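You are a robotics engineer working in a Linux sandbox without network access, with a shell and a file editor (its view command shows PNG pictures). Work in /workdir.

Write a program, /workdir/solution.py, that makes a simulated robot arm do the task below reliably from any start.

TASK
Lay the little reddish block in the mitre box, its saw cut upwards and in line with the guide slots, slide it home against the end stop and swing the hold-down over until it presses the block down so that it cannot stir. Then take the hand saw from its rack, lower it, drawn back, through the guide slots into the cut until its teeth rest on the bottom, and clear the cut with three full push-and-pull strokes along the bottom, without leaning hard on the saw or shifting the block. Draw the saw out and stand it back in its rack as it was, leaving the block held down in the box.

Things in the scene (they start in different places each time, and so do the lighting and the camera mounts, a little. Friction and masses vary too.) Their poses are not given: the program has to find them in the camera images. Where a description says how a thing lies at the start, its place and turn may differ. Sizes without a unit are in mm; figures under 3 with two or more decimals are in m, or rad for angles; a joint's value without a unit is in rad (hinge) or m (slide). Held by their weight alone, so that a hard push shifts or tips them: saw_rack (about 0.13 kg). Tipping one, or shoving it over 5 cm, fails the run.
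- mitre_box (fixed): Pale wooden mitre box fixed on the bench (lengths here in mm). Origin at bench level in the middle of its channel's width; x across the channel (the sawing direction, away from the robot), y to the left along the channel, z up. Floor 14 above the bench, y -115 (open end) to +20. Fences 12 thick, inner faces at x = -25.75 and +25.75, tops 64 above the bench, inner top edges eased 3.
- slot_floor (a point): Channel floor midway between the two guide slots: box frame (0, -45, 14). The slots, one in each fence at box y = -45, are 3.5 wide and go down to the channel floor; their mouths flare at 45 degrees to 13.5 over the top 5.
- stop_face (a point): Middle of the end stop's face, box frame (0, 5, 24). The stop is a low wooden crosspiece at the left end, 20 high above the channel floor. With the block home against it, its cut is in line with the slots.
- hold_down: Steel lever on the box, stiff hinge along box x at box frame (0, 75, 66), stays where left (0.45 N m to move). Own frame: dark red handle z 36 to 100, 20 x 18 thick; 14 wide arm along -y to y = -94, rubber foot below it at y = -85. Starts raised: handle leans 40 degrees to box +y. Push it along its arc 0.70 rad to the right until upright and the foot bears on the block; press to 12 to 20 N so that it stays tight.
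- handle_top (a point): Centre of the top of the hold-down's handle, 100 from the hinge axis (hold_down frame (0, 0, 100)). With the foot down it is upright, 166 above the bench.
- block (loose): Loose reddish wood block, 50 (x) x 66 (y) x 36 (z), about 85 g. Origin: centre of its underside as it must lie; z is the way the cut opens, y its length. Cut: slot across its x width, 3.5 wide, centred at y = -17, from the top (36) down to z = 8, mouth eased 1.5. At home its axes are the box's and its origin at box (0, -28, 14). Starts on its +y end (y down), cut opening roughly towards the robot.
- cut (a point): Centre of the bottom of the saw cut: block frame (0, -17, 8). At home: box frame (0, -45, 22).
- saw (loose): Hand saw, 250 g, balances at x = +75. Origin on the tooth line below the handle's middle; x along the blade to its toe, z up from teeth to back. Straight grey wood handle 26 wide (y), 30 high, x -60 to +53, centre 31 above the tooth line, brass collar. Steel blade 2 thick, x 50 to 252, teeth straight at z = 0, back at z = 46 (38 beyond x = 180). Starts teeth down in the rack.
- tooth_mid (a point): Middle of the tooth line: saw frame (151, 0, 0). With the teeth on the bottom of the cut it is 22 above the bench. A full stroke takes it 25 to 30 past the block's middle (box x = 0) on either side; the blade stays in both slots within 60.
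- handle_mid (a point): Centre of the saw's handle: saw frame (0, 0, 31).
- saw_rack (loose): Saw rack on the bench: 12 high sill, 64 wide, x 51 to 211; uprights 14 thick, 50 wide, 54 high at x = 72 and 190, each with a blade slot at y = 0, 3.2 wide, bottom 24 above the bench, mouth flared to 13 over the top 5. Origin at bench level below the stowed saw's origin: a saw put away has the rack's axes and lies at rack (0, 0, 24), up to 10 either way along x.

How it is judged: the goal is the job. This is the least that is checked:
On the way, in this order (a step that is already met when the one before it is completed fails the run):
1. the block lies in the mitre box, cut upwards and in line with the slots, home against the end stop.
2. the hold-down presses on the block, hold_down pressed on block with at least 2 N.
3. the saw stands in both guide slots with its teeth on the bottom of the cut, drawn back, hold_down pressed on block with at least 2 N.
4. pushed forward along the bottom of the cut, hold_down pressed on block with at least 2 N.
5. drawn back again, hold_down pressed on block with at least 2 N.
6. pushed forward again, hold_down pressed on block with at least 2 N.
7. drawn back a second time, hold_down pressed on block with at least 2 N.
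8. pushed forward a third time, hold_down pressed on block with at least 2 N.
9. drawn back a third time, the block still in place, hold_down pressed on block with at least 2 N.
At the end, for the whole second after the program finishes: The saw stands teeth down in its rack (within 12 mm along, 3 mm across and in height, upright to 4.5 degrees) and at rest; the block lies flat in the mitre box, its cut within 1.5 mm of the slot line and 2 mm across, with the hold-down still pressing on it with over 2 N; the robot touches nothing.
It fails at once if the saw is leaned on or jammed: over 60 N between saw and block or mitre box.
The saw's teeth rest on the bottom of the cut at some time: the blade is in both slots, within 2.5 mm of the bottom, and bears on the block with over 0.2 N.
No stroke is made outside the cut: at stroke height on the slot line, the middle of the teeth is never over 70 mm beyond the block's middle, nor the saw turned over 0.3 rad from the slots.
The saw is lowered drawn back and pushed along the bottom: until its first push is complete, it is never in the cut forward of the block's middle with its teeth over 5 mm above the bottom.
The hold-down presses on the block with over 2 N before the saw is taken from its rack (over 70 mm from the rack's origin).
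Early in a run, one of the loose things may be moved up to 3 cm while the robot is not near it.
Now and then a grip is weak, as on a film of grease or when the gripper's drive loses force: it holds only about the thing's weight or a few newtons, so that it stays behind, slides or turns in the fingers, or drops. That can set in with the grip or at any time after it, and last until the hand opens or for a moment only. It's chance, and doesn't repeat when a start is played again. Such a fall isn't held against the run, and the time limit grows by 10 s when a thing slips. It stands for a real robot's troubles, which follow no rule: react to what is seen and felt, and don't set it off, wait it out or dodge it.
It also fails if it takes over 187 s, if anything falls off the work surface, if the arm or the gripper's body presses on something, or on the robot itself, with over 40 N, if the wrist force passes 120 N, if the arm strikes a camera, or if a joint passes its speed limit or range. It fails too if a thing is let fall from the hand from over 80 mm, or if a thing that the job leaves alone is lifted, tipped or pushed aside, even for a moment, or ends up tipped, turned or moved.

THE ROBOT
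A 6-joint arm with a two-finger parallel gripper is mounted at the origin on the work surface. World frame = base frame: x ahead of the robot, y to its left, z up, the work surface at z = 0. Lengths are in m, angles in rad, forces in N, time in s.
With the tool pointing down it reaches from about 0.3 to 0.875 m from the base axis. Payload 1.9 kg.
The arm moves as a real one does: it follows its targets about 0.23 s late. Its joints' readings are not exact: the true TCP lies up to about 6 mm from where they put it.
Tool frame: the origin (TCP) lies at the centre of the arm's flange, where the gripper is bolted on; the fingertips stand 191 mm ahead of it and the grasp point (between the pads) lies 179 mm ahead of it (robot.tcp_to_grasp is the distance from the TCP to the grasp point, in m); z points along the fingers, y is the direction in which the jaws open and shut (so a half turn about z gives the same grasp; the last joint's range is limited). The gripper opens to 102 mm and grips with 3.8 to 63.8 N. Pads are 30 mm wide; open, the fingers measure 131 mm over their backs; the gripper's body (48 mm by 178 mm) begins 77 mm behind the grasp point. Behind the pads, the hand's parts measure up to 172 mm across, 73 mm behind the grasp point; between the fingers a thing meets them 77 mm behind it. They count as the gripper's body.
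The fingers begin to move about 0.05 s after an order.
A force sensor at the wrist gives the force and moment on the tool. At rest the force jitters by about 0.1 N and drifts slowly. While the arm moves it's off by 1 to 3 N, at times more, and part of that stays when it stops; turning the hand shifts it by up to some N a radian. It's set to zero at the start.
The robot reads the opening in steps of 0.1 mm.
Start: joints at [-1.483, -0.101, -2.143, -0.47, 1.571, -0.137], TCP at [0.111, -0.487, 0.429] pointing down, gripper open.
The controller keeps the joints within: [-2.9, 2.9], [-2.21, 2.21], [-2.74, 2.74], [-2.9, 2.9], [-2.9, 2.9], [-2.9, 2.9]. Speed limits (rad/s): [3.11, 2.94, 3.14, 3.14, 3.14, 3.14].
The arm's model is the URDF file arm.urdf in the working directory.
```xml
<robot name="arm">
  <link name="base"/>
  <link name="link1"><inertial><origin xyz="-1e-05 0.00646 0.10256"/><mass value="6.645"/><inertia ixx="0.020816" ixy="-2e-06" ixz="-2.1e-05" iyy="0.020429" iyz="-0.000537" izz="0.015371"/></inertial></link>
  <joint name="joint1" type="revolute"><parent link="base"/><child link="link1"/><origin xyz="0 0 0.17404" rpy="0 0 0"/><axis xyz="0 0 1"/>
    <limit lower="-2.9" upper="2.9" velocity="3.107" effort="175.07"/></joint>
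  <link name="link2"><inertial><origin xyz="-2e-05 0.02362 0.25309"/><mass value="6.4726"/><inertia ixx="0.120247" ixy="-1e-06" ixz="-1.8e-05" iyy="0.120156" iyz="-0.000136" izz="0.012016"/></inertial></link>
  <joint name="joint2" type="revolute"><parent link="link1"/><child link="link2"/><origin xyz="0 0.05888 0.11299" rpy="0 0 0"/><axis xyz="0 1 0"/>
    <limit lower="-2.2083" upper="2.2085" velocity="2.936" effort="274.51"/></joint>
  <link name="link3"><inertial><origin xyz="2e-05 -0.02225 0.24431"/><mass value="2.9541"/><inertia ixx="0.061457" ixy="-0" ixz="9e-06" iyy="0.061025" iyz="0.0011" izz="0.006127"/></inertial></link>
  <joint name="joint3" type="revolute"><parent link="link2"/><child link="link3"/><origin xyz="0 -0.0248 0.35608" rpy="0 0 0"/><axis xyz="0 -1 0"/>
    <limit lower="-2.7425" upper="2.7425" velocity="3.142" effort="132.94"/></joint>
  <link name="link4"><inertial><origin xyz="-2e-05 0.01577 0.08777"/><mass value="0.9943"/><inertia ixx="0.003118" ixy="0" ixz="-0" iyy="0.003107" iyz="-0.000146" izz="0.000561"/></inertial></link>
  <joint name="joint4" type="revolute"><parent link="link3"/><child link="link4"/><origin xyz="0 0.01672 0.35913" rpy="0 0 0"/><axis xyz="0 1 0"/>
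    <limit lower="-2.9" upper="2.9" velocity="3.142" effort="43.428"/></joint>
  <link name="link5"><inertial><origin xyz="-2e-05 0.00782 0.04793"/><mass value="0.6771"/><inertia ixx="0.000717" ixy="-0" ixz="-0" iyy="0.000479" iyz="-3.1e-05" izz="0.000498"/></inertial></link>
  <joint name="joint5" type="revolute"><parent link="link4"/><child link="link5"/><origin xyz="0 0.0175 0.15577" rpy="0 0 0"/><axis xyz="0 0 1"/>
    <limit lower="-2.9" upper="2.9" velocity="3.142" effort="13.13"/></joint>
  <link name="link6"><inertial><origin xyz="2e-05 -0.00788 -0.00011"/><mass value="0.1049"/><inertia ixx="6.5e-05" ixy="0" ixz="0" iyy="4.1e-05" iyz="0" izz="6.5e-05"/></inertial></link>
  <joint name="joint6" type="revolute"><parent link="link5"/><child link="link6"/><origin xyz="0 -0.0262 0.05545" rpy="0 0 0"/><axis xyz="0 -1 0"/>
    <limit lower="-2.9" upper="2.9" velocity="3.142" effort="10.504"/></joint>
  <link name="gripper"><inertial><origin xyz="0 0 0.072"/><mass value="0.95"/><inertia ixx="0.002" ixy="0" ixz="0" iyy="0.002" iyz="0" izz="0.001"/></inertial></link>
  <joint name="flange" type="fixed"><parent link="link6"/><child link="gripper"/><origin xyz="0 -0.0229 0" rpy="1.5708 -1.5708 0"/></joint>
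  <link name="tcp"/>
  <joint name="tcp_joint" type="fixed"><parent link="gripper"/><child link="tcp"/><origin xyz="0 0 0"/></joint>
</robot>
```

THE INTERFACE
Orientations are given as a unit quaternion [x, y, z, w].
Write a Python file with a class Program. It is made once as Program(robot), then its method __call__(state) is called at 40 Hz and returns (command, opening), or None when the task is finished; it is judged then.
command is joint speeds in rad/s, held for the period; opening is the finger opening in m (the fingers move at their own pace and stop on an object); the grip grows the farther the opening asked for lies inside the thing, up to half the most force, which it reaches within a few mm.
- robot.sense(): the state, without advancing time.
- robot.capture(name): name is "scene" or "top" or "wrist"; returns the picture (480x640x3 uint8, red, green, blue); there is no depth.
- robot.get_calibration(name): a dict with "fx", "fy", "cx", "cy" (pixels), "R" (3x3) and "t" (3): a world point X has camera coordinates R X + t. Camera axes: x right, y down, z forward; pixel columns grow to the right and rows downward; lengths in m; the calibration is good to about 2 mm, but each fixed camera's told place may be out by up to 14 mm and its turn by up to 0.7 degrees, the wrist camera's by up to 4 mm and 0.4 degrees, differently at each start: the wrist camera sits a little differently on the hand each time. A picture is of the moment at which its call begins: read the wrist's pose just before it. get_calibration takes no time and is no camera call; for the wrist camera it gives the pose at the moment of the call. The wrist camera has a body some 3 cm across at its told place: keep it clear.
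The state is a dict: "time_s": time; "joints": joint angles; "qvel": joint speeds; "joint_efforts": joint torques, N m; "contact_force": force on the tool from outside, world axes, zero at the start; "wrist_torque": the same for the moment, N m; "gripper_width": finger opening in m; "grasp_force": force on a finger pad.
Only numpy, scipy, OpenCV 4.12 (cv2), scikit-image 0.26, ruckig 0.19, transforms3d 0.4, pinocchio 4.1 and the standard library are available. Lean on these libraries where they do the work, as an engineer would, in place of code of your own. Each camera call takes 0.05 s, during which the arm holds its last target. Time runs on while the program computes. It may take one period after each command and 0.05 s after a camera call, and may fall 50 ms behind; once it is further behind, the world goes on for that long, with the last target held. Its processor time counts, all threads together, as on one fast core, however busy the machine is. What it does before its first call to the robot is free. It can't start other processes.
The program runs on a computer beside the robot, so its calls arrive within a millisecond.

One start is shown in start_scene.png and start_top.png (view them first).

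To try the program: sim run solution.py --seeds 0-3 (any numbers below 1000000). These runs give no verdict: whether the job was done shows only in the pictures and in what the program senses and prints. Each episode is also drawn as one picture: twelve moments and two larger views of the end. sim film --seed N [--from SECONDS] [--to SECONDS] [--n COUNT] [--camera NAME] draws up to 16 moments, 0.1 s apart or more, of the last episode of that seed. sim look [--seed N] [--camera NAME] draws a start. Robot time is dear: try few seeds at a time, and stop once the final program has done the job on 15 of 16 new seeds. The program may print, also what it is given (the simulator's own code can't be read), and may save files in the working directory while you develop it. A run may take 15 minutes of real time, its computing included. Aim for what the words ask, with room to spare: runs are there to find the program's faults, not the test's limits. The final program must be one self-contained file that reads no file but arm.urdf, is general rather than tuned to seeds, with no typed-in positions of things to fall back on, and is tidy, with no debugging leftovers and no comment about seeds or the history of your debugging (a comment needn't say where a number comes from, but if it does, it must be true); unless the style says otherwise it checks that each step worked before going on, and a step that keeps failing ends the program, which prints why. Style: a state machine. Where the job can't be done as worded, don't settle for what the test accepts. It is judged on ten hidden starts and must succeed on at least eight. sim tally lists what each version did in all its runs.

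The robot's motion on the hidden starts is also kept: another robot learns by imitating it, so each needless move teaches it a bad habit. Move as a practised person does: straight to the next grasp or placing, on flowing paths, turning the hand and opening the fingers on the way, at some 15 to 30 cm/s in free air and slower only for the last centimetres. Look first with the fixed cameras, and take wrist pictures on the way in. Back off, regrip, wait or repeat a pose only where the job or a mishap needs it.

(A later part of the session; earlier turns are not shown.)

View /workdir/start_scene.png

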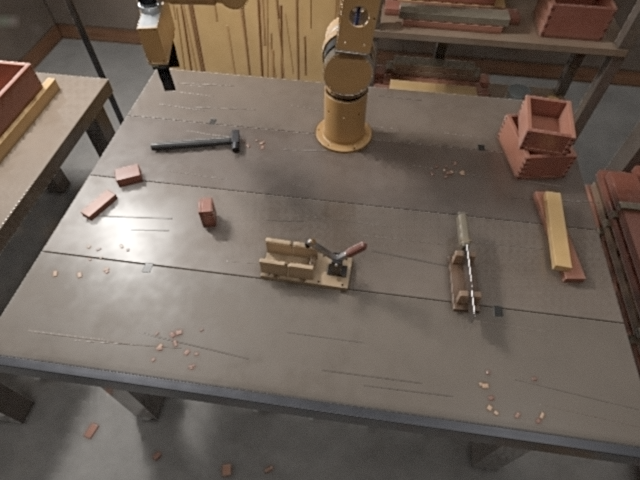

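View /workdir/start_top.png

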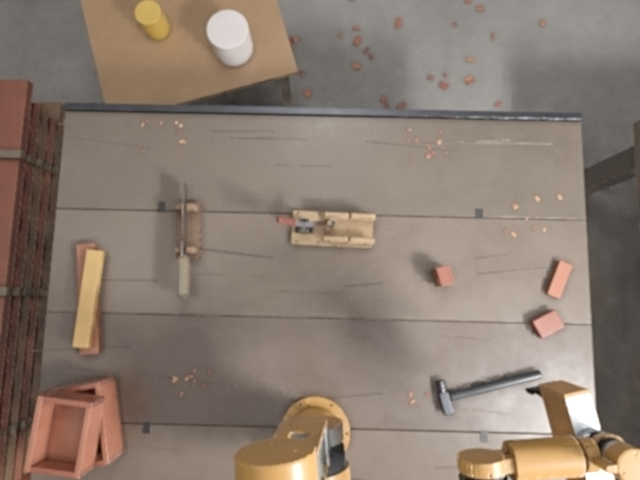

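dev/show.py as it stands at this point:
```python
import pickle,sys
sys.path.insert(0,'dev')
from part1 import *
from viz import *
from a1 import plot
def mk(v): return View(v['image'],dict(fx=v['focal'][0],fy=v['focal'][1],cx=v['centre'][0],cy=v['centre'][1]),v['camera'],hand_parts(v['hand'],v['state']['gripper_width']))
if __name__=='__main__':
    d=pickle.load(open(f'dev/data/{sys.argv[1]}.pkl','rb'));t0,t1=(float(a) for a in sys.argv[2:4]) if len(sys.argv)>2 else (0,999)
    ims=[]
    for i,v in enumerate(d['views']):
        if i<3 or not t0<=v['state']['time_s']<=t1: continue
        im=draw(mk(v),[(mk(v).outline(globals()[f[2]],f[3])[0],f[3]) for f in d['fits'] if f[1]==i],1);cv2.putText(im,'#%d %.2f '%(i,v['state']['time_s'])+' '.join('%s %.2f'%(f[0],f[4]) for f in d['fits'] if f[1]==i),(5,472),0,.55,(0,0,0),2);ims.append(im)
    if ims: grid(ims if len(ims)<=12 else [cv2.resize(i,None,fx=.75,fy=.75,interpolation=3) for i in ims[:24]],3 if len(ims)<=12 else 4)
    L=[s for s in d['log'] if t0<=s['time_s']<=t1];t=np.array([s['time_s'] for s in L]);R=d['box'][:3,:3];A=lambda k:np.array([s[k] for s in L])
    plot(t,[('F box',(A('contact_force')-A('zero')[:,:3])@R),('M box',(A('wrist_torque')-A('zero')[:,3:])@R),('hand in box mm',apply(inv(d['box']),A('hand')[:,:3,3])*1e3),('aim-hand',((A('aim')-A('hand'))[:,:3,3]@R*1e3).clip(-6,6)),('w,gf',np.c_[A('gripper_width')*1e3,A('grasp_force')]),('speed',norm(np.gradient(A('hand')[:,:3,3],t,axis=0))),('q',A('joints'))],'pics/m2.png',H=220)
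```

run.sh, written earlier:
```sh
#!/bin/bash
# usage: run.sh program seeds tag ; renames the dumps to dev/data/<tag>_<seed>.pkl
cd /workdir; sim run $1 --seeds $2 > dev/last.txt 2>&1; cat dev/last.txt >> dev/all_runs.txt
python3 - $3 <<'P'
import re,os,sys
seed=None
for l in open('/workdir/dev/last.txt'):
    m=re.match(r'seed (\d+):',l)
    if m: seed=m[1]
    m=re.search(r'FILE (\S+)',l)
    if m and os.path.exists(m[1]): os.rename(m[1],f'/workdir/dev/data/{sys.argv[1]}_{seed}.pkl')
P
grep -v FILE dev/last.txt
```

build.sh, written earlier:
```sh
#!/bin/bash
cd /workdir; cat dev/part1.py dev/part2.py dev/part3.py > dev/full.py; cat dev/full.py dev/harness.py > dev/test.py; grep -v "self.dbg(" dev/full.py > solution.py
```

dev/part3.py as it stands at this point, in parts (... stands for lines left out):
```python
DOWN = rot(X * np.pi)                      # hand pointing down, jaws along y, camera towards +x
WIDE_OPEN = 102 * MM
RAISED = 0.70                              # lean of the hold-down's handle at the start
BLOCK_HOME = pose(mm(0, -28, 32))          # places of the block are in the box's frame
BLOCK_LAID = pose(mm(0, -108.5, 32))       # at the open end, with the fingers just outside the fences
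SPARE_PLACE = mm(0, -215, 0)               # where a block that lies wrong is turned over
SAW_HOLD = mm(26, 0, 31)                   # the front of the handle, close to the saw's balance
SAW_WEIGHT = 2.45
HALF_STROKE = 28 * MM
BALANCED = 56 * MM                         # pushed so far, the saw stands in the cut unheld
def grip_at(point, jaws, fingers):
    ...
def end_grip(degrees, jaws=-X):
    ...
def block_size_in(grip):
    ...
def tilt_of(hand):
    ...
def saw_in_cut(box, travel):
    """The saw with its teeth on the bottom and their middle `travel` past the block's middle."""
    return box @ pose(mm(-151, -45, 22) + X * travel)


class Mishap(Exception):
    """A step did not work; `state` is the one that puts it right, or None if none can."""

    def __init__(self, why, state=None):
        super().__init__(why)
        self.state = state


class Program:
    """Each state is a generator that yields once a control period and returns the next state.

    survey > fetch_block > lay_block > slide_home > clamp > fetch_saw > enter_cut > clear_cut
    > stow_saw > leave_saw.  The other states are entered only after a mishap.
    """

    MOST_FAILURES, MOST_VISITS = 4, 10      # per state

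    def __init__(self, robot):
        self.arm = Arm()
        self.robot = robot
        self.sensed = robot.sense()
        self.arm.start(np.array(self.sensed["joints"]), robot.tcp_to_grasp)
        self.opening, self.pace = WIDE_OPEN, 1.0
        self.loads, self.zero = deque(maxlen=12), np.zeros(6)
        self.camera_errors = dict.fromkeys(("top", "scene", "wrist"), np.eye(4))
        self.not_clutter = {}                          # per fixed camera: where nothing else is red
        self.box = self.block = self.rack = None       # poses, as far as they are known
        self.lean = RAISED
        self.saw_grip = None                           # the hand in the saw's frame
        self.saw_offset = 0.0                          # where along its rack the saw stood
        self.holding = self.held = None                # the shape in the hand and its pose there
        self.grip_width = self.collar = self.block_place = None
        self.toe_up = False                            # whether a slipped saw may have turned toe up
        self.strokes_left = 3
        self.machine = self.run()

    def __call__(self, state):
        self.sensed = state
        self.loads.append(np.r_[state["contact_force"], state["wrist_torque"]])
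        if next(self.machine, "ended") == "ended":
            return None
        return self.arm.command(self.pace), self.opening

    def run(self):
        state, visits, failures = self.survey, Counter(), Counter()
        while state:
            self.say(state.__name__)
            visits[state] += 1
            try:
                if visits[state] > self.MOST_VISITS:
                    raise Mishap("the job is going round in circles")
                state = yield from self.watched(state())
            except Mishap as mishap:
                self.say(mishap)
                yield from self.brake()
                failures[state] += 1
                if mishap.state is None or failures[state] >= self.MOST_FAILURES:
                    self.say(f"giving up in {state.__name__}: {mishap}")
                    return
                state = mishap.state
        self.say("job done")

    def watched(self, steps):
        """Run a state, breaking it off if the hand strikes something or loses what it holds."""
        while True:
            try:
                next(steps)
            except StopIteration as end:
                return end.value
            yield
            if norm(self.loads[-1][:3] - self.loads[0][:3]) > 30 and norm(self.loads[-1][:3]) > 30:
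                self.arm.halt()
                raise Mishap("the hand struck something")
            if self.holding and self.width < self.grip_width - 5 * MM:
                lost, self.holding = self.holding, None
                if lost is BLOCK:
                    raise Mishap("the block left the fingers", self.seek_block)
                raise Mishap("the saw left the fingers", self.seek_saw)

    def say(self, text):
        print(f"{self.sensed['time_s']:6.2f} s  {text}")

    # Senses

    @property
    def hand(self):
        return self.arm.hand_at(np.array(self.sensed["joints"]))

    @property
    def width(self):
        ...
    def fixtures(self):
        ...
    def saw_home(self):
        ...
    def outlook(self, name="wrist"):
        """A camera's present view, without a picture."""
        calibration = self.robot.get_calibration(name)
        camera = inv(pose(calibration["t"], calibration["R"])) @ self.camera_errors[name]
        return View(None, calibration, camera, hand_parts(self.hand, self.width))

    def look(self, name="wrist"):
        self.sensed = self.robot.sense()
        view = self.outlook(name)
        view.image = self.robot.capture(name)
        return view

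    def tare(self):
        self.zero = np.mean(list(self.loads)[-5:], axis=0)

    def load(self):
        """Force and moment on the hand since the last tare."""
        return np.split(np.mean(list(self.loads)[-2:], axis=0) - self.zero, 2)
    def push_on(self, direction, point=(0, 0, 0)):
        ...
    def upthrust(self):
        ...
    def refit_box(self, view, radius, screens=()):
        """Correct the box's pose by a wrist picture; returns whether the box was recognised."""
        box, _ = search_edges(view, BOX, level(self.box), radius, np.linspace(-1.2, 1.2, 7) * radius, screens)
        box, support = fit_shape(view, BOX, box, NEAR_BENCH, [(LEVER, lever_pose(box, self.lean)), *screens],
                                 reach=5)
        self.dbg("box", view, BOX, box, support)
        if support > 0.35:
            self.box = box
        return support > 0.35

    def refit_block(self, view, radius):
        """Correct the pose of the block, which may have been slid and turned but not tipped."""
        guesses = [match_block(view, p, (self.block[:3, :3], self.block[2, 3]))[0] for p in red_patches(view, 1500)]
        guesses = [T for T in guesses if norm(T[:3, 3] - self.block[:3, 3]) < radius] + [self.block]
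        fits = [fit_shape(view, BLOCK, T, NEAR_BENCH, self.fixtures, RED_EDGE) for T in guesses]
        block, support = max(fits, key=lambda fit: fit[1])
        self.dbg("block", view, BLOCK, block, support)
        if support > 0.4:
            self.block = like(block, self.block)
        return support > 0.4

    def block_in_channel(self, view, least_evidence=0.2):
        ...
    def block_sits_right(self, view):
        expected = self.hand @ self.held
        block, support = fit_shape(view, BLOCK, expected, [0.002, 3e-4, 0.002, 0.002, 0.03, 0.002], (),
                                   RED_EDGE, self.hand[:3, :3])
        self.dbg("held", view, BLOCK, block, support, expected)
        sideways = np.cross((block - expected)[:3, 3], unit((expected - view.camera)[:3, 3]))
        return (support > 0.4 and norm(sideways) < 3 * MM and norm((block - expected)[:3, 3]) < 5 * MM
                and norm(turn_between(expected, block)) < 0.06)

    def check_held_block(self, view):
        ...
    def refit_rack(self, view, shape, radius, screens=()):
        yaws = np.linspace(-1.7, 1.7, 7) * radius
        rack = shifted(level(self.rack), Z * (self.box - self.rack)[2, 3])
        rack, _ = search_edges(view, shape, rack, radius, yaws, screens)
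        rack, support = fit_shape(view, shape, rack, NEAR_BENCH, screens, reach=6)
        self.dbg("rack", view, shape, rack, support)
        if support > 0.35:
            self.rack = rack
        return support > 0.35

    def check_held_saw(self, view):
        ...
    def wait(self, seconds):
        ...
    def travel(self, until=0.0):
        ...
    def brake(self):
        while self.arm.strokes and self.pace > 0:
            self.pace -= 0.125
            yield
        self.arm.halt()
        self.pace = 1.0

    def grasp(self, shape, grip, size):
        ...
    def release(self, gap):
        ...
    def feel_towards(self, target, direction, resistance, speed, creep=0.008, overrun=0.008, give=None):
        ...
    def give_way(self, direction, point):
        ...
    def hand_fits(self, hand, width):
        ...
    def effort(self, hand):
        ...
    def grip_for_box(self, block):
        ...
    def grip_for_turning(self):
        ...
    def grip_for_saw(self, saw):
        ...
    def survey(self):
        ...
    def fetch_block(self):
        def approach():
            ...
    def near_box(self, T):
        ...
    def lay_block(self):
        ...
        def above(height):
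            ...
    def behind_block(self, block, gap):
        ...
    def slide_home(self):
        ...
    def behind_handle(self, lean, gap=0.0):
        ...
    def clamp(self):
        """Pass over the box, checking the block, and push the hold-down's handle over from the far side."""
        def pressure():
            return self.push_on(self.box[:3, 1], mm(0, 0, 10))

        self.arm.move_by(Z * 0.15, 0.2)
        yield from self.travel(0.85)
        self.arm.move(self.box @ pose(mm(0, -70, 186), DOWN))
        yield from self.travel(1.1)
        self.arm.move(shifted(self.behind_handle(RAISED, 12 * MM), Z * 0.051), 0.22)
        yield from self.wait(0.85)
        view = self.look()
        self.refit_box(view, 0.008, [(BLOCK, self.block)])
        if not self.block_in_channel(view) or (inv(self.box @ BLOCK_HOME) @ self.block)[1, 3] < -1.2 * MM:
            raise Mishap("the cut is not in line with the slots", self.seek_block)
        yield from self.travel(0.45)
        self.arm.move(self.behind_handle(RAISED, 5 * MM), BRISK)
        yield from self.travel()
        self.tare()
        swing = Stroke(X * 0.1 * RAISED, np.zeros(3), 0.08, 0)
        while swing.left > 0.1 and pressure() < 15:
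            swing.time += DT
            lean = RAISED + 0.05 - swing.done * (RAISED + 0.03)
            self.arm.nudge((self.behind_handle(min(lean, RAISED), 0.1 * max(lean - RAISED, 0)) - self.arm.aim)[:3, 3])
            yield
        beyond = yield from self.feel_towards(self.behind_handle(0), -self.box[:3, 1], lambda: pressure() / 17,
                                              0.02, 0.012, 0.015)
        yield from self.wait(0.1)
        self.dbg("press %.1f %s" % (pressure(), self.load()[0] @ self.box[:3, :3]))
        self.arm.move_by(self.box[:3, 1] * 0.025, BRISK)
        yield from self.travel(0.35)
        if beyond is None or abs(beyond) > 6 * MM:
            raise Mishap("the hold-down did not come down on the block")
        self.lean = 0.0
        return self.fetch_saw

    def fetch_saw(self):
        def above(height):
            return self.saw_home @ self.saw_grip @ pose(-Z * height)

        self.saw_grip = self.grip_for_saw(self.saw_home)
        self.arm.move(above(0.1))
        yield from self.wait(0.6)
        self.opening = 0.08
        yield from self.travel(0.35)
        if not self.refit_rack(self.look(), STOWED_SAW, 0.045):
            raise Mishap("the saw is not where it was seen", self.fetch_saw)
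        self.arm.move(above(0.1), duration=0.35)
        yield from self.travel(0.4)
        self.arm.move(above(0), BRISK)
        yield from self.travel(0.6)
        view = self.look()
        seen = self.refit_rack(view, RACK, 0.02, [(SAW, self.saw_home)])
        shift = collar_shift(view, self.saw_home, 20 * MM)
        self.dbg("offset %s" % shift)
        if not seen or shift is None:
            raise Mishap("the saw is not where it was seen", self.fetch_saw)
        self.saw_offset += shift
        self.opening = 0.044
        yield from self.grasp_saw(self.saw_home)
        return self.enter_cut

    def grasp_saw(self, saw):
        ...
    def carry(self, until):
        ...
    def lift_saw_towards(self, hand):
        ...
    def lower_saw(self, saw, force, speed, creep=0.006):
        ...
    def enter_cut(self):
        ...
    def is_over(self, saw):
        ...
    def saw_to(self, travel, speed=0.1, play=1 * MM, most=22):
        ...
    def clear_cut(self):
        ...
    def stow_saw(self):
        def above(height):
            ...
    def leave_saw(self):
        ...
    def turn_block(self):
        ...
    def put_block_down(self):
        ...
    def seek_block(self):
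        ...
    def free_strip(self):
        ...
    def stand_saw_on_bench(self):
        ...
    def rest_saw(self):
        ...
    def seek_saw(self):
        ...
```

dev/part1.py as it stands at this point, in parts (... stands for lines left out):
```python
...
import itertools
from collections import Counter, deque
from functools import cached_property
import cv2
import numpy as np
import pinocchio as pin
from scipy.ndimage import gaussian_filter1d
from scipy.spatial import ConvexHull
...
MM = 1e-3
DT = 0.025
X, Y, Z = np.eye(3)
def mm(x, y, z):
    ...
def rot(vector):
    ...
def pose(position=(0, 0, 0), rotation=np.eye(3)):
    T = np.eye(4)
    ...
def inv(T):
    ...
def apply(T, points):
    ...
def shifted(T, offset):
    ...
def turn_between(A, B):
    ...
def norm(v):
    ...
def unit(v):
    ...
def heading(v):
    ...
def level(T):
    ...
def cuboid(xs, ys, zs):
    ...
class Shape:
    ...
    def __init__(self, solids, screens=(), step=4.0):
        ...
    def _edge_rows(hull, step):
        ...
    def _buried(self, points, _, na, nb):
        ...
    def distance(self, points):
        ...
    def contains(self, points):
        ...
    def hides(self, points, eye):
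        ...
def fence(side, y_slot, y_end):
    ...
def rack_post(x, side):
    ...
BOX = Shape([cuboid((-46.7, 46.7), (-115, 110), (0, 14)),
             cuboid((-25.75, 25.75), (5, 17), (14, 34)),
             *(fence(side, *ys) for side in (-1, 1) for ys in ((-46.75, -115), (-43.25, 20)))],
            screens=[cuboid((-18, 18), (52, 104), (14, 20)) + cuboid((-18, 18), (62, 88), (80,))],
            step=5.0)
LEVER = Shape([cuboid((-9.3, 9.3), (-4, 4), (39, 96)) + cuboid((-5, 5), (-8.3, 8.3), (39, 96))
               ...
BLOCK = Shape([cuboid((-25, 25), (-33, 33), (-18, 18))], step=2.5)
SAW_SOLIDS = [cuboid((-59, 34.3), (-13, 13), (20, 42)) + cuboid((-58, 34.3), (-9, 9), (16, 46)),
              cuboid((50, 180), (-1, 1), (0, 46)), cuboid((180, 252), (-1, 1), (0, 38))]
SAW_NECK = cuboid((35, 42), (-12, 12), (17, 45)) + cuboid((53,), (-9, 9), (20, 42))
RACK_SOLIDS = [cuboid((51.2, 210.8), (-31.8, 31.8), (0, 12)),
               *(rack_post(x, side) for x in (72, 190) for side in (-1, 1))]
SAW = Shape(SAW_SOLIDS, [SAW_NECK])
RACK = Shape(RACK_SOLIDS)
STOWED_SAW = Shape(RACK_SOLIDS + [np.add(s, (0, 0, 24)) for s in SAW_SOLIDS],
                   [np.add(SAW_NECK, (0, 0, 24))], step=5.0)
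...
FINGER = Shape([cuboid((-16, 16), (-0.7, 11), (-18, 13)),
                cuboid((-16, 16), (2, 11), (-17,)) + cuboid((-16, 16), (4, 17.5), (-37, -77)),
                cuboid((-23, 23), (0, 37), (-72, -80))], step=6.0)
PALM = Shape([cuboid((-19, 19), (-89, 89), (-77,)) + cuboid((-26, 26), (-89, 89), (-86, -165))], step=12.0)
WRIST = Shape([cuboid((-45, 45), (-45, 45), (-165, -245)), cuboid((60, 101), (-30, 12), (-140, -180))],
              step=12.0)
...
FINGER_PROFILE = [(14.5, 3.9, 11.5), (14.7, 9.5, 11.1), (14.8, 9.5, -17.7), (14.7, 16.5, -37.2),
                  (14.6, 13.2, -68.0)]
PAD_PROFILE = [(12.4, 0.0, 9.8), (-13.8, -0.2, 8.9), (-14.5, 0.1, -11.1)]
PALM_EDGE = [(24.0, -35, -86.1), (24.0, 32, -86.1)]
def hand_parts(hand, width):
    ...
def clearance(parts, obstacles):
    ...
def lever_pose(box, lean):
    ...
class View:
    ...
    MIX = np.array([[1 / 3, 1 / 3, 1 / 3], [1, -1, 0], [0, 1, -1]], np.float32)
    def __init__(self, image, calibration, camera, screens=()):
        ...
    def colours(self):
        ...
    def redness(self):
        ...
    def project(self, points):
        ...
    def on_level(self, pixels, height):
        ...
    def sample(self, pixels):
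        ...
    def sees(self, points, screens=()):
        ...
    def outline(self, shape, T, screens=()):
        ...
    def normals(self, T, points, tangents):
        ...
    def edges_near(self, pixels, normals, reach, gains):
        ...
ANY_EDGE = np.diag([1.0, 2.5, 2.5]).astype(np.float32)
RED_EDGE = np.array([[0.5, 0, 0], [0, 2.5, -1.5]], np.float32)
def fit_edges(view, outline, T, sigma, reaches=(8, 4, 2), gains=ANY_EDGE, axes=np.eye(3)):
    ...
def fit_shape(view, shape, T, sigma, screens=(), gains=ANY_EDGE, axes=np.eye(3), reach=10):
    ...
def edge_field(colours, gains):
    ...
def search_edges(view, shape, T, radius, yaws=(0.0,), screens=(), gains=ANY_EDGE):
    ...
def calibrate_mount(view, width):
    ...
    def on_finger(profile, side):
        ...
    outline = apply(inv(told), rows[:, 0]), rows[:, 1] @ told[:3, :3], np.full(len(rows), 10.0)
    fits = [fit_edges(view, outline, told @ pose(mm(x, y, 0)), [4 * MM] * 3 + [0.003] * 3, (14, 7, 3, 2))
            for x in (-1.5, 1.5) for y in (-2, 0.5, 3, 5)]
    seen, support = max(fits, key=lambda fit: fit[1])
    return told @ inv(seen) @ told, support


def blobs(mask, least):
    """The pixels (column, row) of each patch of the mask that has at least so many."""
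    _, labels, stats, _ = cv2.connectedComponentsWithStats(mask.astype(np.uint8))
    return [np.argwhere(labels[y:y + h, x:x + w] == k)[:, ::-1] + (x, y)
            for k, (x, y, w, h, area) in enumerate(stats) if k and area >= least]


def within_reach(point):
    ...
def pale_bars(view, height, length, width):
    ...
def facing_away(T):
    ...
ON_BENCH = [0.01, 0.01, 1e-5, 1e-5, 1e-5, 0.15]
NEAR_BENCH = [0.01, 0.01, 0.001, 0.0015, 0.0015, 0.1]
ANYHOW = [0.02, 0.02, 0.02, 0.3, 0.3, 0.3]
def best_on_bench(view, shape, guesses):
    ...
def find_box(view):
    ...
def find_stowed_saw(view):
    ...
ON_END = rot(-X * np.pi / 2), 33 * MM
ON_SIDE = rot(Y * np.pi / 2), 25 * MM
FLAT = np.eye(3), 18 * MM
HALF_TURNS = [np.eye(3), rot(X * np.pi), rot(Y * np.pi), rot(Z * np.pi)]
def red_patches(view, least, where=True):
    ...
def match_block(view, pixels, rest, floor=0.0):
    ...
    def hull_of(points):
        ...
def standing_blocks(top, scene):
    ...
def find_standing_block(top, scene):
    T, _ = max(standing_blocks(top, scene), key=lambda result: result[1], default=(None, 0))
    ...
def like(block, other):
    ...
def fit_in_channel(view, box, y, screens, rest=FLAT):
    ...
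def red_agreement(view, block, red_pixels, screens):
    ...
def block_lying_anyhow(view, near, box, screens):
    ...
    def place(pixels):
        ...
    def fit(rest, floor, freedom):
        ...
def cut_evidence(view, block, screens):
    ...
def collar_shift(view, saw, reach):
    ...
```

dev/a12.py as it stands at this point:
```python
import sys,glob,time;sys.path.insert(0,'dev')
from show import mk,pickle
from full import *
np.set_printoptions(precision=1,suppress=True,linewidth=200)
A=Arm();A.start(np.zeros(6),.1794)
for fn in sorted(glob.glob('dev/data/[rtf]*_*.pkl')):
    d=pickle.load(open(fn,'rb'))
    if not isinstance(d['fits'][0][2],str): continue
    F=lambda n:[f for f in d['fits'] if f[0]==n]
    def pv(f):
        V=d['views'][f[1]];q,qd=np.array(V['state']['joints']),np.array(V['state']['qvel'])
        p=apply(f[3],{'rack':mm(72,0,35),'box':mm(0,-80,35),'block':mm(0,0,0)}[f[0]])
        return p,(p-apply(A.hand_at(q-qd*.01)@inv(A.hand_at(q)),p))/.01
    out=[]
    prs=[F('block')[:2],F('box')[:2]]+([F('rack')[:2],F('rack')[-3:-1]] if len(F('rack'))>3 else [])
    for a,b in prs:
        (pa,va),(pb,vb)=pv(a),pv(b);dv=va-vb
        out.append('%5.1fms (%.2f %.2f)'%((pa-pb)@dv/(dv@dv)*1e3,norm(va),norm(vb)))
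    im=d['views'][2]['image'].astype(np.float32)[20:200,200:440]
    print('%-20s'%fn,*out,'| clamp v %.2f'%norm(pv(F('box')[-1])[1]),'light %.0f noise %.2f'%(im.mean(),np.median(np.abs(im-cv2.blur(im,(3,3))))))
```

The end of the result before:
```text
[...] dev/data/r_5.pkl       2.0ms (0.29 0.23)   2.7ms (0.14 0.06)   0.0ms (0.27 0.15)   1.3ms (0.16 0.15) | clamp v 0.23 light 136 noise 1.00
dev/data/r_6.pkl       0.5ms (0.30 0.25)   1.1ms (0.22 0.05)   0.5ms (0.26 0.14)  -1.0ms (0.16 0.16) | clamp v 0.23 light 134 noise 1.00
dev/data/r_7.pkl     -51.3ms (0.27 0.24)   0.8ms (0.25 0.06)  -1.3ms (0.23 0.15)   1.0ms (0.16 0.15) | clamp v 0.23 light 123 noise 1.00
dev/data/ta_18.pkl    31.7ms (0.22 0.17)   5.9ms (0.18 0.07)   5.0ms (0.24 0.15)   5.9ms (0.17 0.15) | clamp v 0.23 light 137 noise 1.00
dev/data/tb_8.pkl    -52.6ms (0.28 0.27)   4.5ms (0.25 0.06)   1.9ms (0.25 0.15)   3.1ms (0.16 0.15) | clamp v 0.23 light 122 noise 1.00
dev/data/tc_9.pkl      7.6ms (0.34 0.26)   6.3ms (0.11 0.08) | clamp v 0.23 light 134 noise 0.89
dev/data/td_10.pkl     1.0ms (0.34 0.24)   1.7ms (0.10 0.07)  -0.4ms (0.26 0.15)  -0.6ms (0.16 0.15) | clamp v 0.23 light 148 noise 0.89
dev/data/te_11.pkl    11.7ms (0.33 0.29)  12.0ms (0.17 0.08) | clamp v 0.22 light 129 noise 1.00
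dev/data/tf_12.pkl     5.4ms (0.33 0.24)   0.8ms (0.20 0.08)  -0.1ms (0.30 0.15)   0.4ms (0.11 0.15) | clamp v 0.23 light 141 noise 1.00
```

```bash
cd /workdir && python3 - <<'E'
s=open('dev/part3.py').read()
def rep(a,b,n=1):
    global s
    assert s.count(a)>=1,a
    assert n is None or s.count(a)==n,(a,s.count(a))
    s=s.replace(a,b)
rep('''        self.opening, self.pace = WIDE_OPEN, 1.0
''','''        self.opening, self.pace, self.wanted_pace = WIDE_OPEN, 1.0, 1.0
''')
rep('''        self.not_clutter = {} ''','''        self.blur = BlurLag()
        self.not_clutter = {} ''')
rep('''        return self.arm.command(self.pace), self.opening''','''        self.pace += np.clip(self.wanted_pace - self.pace, -0.125, 0.0625)
        return self.arm.command(self.pace), self.opening''')
rep('''        while self.arm.strokes and self.pace > 0:
            self.pace -= 0.125
            yield
        self.arm.halt()
        self.pace = 1.0
''','''        self.wanted_pace = 0.0
        while self.arm.strokes and self.pace > 0:
            yield
        self.arm.halt()
        self.pace = self.wanted_pace = 1.0

    def look_in_passing(self, until):
        """A wrist picture on the way; the hand eases off for it if the camera blurs much."""
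        yield from self.travel(until + 0.15)
        self.wanted_pace = 1 / np.clip(self.blur.seconds / 0.005, 1, 3)
        yield from self.travel(until)
        self.wanted_pace = 1.0
        return self.look()
''')
rep('''    @property
    def hand(self):
        return self.arm.hand_at(np.array(self.sensed["joints"]))
''','''    def hand_before(self, seconds):
        return self.arm.hand_at(np.array(self.sensed["joints"]) - seconds * np.array(self.sensed["qvel"]))

    @property
    def hand(self):
        return self.hand_before(0.0)
''')
rep('''        return View(None, calibration, camera, hand_parts(self.hand, self.width))
''','''        return View(None, calibration, camera, hand_parts(self.hand, self.width))
''')
rep('''    def tare(self):''','''    def unblurred(self, shape, seen):
        """The pose of a thing at rest, from the pose at which the wrist picture just taken shows it."""
        on_hand = inv(self.hand) @ seen
        point = apply(on_hand, shape.points.mean(axis=0))
        now, earlier = apply(self.hand, point), apply(self.hand_before(DT), point)
        self.blur.add_sighting(shape, now, (earlier - now) / DT)
        self.dbg("lag %.1f" % (self.blur.seconds * 1e3))
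        return self.hand_before(self.blur.seconds) @ on_hand

    def tare(self):''')
open('dev/part3.py','w').write(s)
E
```

```bash
cd /workdir && python3 - <<'E'
s=open('dev/part3.py').read()
def rep(a,b,n=1):
    global s
    assert s.count(a)==n,(a,s.count(a))
    s=s.replace(a,b)
a=s.index("    def unblurred");b=s.index("    def tare")
s=s[:a]+'''    def backdated(self, view, shape, seen):
        """Move a new wrist view, and the pose of a resting thing seen in it, to the middle of its exposure."""
        point = apply(seen, shape.points.mean(axis=0))
        self.blur.add_sighting(shape, point, (apply(self.hand_before(DT) @ inv(self.hand), point) - point) / DT)
        self.dbg("lag %.1f" % (self.blur.seconds * 1e3))
        back = self.hand_before(self.blur.seconds) @ inv(self.hand)
        view.camera, view.screens = back @ view.camera, [(part, back @ T) for part, T in view.screens]
        return back @ seen

'''+s[b:]
rep("            self.box = box\n","            self.box = self.backdated(view, BOX, box)\n")
rep("self.block = like(block, self.block)","self.block = self.backdated(view, BLOCK, like(block, self.block))")
rep("            self.rack = rack\n","            self.rack = self.backdated(view, RACK, rack)\n")
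rep('''        yield from self.wait(0.85)
        view = self.look()
        self.refit_box(view, 0.008,''','''        view = yield from self.look_in_passing(0.8)
        self.refit_box(view, 0.012,''')
rep('''        yield from self.wait(0.6)
        self.opening = 0.08
        yield from self.travel(0.35)
        if not self.refit_rack(self.look(), STOWED_SAW, 0.045):
''','''        yield from self.wait(0.35)
        self.opening = 0.08
        view = yield from self.look_in_passing(0.35)
        if not self.refit_rack(view, STOWED_SAW, 0.045):
''')
rep('''        block, support = fit_shape(view, BLOCK, expected, [0.002, 3e-4, 0.002, 0.002, 0.03, 0.002], (),
                                   RED_EDGE, self.hand[:3, :3])
''','''        axes, freedom = self.hand[:3, :3], [0.002, 3e-4, 0.002, 0.002, 0.03, 0.002]
        fits = [fit_shape(view, BLOCK, shifted(expected, axes @ mm(x, 0, 0)), freedom, (), RED_EDGE, axes, 6)
                for x in (0, -3, 3)]
        block, support = max(fits, key=lambda fit: fit[1])
''')
rep("norm(sideways) < 3 * MM and","norm(sideways) < 3.5 * MM and")
open('dev/part3.py','w').write(s)
s=open('dev/part1.py').read()
rep('''def blobs(mask, least):''','''class BlurLag:
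    """How long before its time a blurred picture shows things: half the exposure, which is not told.

    It is learnt from things seen twice, with the camera moving differently.
    """

    LONGEST = 0.02

    def __init__(self):
        self.seconds, self.weight = 0.005, 0.07 ** 2
        self.last = {}

    def add_sighting(self, thing, point, drift):
        """The thing is at `point + lag * drift`."""
        if thing in self.last:
            gap, rate = point - self.last[thing][0], self.last[thing][1] - drift
            lag = np.clip(gap @ rate / (rate @ rate + 1e-9), 0, self.LONGEST)
            if norm(gap - lag * rate) < 2 * MM:        # else it has been moved, or was mistaken
                self.weight += rate @ rate
                self.seconds += (lag - self.seconds) * (rate @ rate) / self.weight
        self.last[thing] = point, drift


def blobs(mask, least):''')
open('dev/part1.py','w').write(s)
E
dev/build.sh; cat > dev/a13.py <<'E'
import sys,glob,time;sys.path.insert(0,'dev')
from show import mk,pickle
from full import *
np.set_printoptions(precision=1,suppress=True,linewidth=200)
class R:
    tcp_to_grasp=.1794
    def sense(s): return dict(joints=np.array([-1.483, -0.101, -2.143, -0.47, 1.571, -0.137]),gripper_width=.102)
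Program.dbg=lambda s,*a:setattr(s,'a',a)
for fn in sorted(glob.glob('dev/data/[rtf]*_*.pkl')):
    d=pickle.load(open(fn,'rb'));P=Program(R());o=[]
    if not isinstance(d['fits'][0][2],str): continue
    for f in d['fits']:
        V=d['views'][f[1]];P.sensed=V['state']
        if f[0] in('block','box','rack'):
            P.backdated(mk(V),dict(block=BLOCK,box=BOX,rack=RACK)[f[0]],f[3]);o.append('%s%.0f'%(f[0][-1],P.blur.seconds*1e3))
    print(fn,*o[:14])
    # time at which the fingers could open after the clamp
    t0=[t for t,s in d['said'] if s=='fetch_saw']
    if t0 and '/r_3' in fn:
        for s in d['log']:
            if t0[0]<=s['time_s']<t0[0]+1 and round(s['time_s']*40)%5==0: print('    %.2f'%(s['time_s']-t0[0]),apply(inv(d['box']),s['hand'][:3,3])*1e3,round(s['gripper_width']*1e3))
E
python3 dev/a13.py
```

```text
dev/data/r_1.pkl k5 k3 x3 x1 x1 k1 k2
dev/data/r_18.pkl k5 k5 x5 x6 x4 x4 x4
dev/data/r_2.pkl k5 k6 x6 x6 x4 k4 k4 k4 k4 k3
dev/data/r_3.pkl k5 k4 x4 x2 x1 k1 k1 k1 k1 k1
    0.00 [  0.1  95.3 164.4] 0
    0.12 [ -0.1  95.9 164.5] 0
    0.25 [ -1.5 105.5 164.2] 0
    0.38 [-10.4 116.4 162.3] 0
    0.50 [-28.4 123.7 161.7] 0
    0.62 [-55.  132.6 161.3] 0
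    0.75 [-86.7 143.5 160.9] 19
    0.88 [-119.6  154.8  160.3] 55
dev/data/r_30.pkl k5 k12 x12 x10 k10 k9 x7 x5 x6 x7 x8 x8 k8 k10
    0.05 [  0.4  92.8 165. ] 0
    0.17 [ -0.   98.  164.9] 0
    0.30 [ -2.1 115.2 163.8] 0
    0.42 [ -8.2 138.  161.6] 0
    0.55 [-17.  167.8 159.8] 0
    0.67 [-26.7 200.4 158.5] 0
    0.80 [-33.9 223.5 157.3] 19
    0.92 [-36.4 230.7 156.4] 55
dev/data/r_31.pkl k5 k2 x2 x1 x1 k1 k0 k0 k0 k0
    0.05 [  0.1  95.2 164.5] 0
    0.18 [ -0.2  97.3 164.6] 0
    0.30 [ -4.5 110.9 163.4] 0
    0.43 [-19.  127.5 161.3] 0
    0.55 [-41.5 144.8 160.5] 0
    0.68 [-68.7 165.  159.7] 3
    0.93 [-118.6  201.9  157.5] 69
dev/data/r_4.pkl k5 k4 x4 x2 x1 k1 k1 k1 k1 k0
dev/data/r_5.pkl k5 k3 x3 x2 x1 k1 k1 k1 k1 k1
dev/data/r_6.pkl k5 k3 x3 x1 x1 k1 k1 k1 k1 k1
dev/data/r_7.pkl k5 k5 x5 x1 x1 k1 k0 k0 k0 k0
dev/data/ta_18.pkl k5 k10 k10 k4 k4 k4 x4 x5 x5 k5 k5 k5 k5 k5
dev/data/tb_8.pkl k5 k5 k3 x3 x4 x3 k3 k3 k3 k3 k3
dev/data/tc_9.pkl k5 k7 x7 x6 x6 k6 k5
dev/data/td_10.pkl k5 k2 x2 x2 x1 k1 k0 k0 k0 k0
dev/data/te_11.pkl k5 k10 x10 x10 x10 k10 k10 x3 x1 x3 k3 k4
dev/data/tf_12.pkl k5 k5 x5 x2 x1 k1 k1 k1 k1 k1
```

```bash
cd /workdir && python3 - <<'E'
s=open('dev/part3.py').read()
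def rep(a,b,n=1):
    global s
    assert s.count(a)==n,(a,s.count(a))
    s=s.replace(a,b)
rep('''        self.arm.move(above(0.1))
        yield from self.wait(0.35)
''','''        self.arm.move(above(0.1), duration=1.1)
        yield from self.wait(0.6)
''')
rep('''        self.blur.add_sighting(shape, point, (apply(self.hand_before(DT) @ inv(self.hand), point) - point) / DT)
''','''        drift = (apply(self.hand_before(DT) @ inv(self.hand), point) - point) / DT
        self.blur.add_sighting(self.sensed["time_s"], point, drift)
''')
open('dev/part3.py','w').write(s)
s=open('dev/part1.py').read()
a=s.index("        self.last = {}");b=s.index("def blobs")
s=s[:a]+'''        self.time = self.point = self.drift = None

    def add_sighting(self, time, point, drift):
        """The thing is at `point + lag * drift`."""
        if self.time is not None and time - self.time < 1.0:
            gap, rate = point - self.point, self.drift - drift
            lag = np.clip(gap @ rate / (rate @ rate + 1e-9), 0, self.LONGEST)
            if norm(gap - lag * rate) < 2 * MM:        # the same thing, and it has not been moved
                self.weight += rate @ rate
                self.seconds += (lag - self.seconds) * (rate @ rate) / self.weight
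        self.time, self.point, self.drift = time, point, drift


'''+s[b:]
open('dev/part1.py','w').write(s)
E
dev/build.sh; python3 dev/a13.py | grep pkl; dev/run.sh dev/test.py 30,32 r | grep -v "collar.* 0.00 \["
```

```text
dev/data/r_1.pkl k5 k3 x3 x1 x1 k1 k2
dev/data/r_18.pkl k5 k5 x5 x6 x6 x6 x6
dev/data/r_2.pkl k5 k6 x6 x6 x6 k6 k4 k4 k4 k4
dev/data/r_3.pkl k5 k4 x4 x2 x2 k2 k1 k1 k1 k1
dev/data/r_30.pkl k5 k12 x12 x12 k12 k11 x11 x5 x5 x5 x5 x5 k5 k14
dev/data/r_31.pkl k5 k2 x2 x1 x1 k1 k1 k1 k1 k1
dev/data/r_4.pkl k5 k4 x4 x2 x2 k2 k1 k1 k1 k1
dev/data/r_5.pkl k5 k3 x3 x2 x2 k2 k1 k1 k1 k1
dev/data/r_6.pkl k5 k3 x3 x1 x1 k1 k1 k1 k1 k1
dev/data/r_7.pkl k5 k5 x5 x1 x1 k1 k1 k1 k1 k1
dev/data/ta_18.pkl k5 k10 k10 k4 k4 k4 x4 x5 x5 k5 k5 k5 k5 k5
dev/data/tb_8.pkl k5 k5 k3 x3 x4 x4 k4 k3 k3 k3 k3
dev/data/tc_9.pkl k5 k7 x7 x6 x6 k6 k4
dev/data/td_10.pkl k5 k2 x2 x2 x2 k2 k1 k1 k1 k1
dev/data/te_11.pkl k5 k10 x10 x10 x10 k10 k10 x10 x1 x1 k1 k4
dev/data/tf_12.pkl k5 k5 x5 x2 x2 k2 k1 k1 k1 k1
seed 30: ran (40.95 s)
  peaks (forces smoothed over 0.04 s; joint_speed as a share of its limit): {'wrist_N': 18.74, 'joint_speed': 0.51}
  printed:
      0.00 s  survey
           0.17 mount 0.86 [-0.55  -3.456 -2.333]
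      0.17 s  fetch_block
           1.55 block      0.66 [ 535.9 -415.3   34.1] [-62.02 -79.54  79.54]
           1.55 lag 5.0
           1.95 block      0.59 [ 534.4 -416.7   34. ] [-61.51 -80.    80.03]
           1.95 lag 13.1
      3.40 s  lay_block
           5.28 held       0.80 [-0.   2.2 -0.6] [ 0.58  0.01 -0.  ]
           5.28 box        0.53 [544.  -41.2   1.1] [-0.    0.01  0.73]
           5.28 lag 13.1
           5.83 held       0.88 [-0.1  3.2 -1.3] [ 0.13 -0.   -0.01]
           5.83 box        0.52 [543.3 -43.3   0.1] [-0.03 -0.01  1.14]
           5.83 lag 11.3
           6.92 beyond -7.8
           6.92 held       0.87 [ 0.1 -0.1 -3.2] [ 0.48 -0.01  0.  ]
      7.80 s  the block caught on the way down
      7.80 s  lay_block
           7.80 held       0.77 [-0.  -0.1 -3.1] [ 0.44  0.01 -0.  ]
           7.80 box        0.57 [543.  -43.2   0.7] [-0.04 -0.01  1.21]
           7.80 lag 11.3
           8.35 held       0.80 [ 0.  -0.3 -3. ] [0.39 0.01 0.  ]
           8.35 box        0.53 [542.8 -43.4   0.1] [-0.01 -0.01  1.23]
           8.35 lag 10.7
           9.45 beyond -6.5
           9.45 held       0.87 [ 0.1 -0.1 -3.1] [0.44 0.01 0.  ]
     10.32 s  the block caught on the way down
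     10.32 s  lay_block
          10.32 held       0.79 [ 0.   0.5 -2.8] [ 0.45  0.02 -0.  ]
          10.32 box        0.57 [543.  -43.1   0.8] [-0.04 -0.01  1.2 ]
          10.32 lag 10.7
          10.88 held       0.86 [ 0.   0.4 -2.8] [ 0.42  0.01 -0.  ]
          10.88 box        0.55 [542.9 -43.5   0.1] [-0.01 -0.01  1.2 ]
          10.88 lag 10.1
          12.07 beyond -4.1
          13.05 chan 0.58  0.86 [  -0.  -109.2   32. ] [-0.    0.   -0.01]
     13.05 s  slide_home
          14.97 beyond 0.4
     15.07 s  clamp
          17.27 box        0.58 [543.1 -42.5   0.2] [0.   0.02 1.54]
          17.27 lag 10.1
          17.27 chan 1.26  0.77 [ -0.  -28.5  32. ] [ 0. -0. -0.]
          20.43 beyond -0.9
          20.52 press 18.6 [-4.327 18.029  4.575]
     20.70 s  fetch_saw
          21.57 rack       0.51 [474.9 208.8   0.3] [-0.01  0.   -7.33]
          21.57 lag 10.1
          22.20 rack       0.70 [475.3 207.6  -0.5] [ 0.01  0.01 -7.24]
          22.20 lag 9.6
          22.20 offset -0.0004999999999999831
          23.05 collar -0.0004999999999999796
     23.05 s  enter_cut
          27.62 beyond -0.9
     27.62 s  clear_cut
     34.23 s  stow_saw
          36.65 rack       0.64 [475.9 208.   -0. ] [-0.    0.01 -7.03]
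          36.65 lag 9.6
          37.10 rack       0.70 [475.2 207.2  -0.8] [ 0.    0.02 -7.02]
          37.10 lag 9.8
          38.75 beyond -0.6
     38.75 s  leave_saw
          39.60 rack       0.71 [474.9 207.2  -0.3] [ 0.    0.01 -7.06]
          39.60 lag 9.8
          39.60 stowed 2.0816681711721685e-17 0.80 [ 0.9  0.8 23.7] [-0.01  0.   -0.03]
     39.60 s  job done
seed 32: ran (43.13 s)
  peaks (forces smoothed over 0.04 s; joint_speed as a share of its limit): {'wrist_N': 19.37, 'joint_speed': 0.51}
  printed:
      0.00 s  survey
           0.17 mount 0.90 [-0.763 -1.301  1.27 ]
      0.17 s  fetch_block
           2.02 block      0.57 [ 558.7 -171.6   32.8] [-77.16 -55.27  55.27]
           2.02 lag 5.0
           2.48 block      0.60 [ 558.7 -172.7   33.2] [-76.5  -56.42  56.44]
           2.48 lag 7.7
      3.92 s  lay_block
           5.60 held       0.86 [0.  1.2 1. ] [-0.27  0.03  0.  ]
           5.60 box        0.64 [584.7  21.    1. ] [-0.01  0.01 -3.83]
           5.60 lag 7.7
           6.15 held       0.78 [0.  0.7 1.5] [0.36 0.01 0.  ]
           6.15 box        0.55 [584.1  19.   -0.1] [-0.02 -0.01 -3.44]
           6.15 lag 9.4
           8.07 beyond 1.5
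           9.05 chan 1.26  0.87 [  -0. -108.   32.] [-0.   -0.    0.04]
      9.05 s  slide_home
          11.03 beyond 1.0
     11.12 s  clamp
          13.30 box        0.61 [584.5  20.6   0.2] [-0.    0.01 -3.17]
          13.30 lag 9.4
          13.30 chan 1.26  0.67 [ -0.  -27.5  32. ] [-0.    0.    0.03]
          16.35 beyond -1.6
          16.45 press 18.9 [ 6.05  17.782 -4.31 ]
     16.62 s  fetch_saw
          17.85 rack       0.42 [435.8 335.1   0.7] [-0.   -0.01  2.39]
          17.85 lag 9.4
          18.48 rack       0.78 [432.6 333.7  -0.3] [0.   0.01 2.63]
          18.48 lag 9.4
          18.48 offset 0.004500000000000021
          19.32 collar 2.0816681711721685e-17
     19.32 s  enter_cut
     19.85 s  the saw slipped in the fingers
     20.10 s  rest_saw
     20.12 s  the saw left the fingers
     20.12 s  seek_saw
          20.68 saw?       0.62 [-164.9  304.1   23.7] [-0.44 -0.16  5.8 ]
          20.68 saw?       0.44 [-154.5  305.4    3.4] [  0.53 -17.17   5.49]
          22.05 collar -0.0007499999999999798
     22.70 s  rest_saw
          23.68 beyond: nothing met
          24.07 rested False True -0.0002499999999999447
          24.75 collar -0.0002499999999999794
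     24.75 s  enter_cut
          29.57 beyond 0.0
     29.57 s  clear_cut
     36.17 s  stow_saw
          38.73 rack       0.73 [433.  334.1   0.4] [-0.   -0.    2.71]
          38.73 lag 9.4
          39.17 rack       0.81 [432.6 333.4  -0.6] [-0.    0.01  2.66]
          39.17 lag 9.6
          40.92 beyond 0.4
     40.92 s  leave_saw
          41.77 rack       0.72 [432.2 332.9   0.1] [0.   0.   2.79]
          41.77 lag 9.6
          41.77 stowed 0.0005000000000000213 0.65 [ 5.4 -0.1 23.7] [ 0.   -0.   -0.38]
     41.77 s  job done
seed 30 drawn, picture: /workdir/pics/film_51_30.png
seed 32 drawn, picture: /workdir/pics/film_51_32.png
2 run
```

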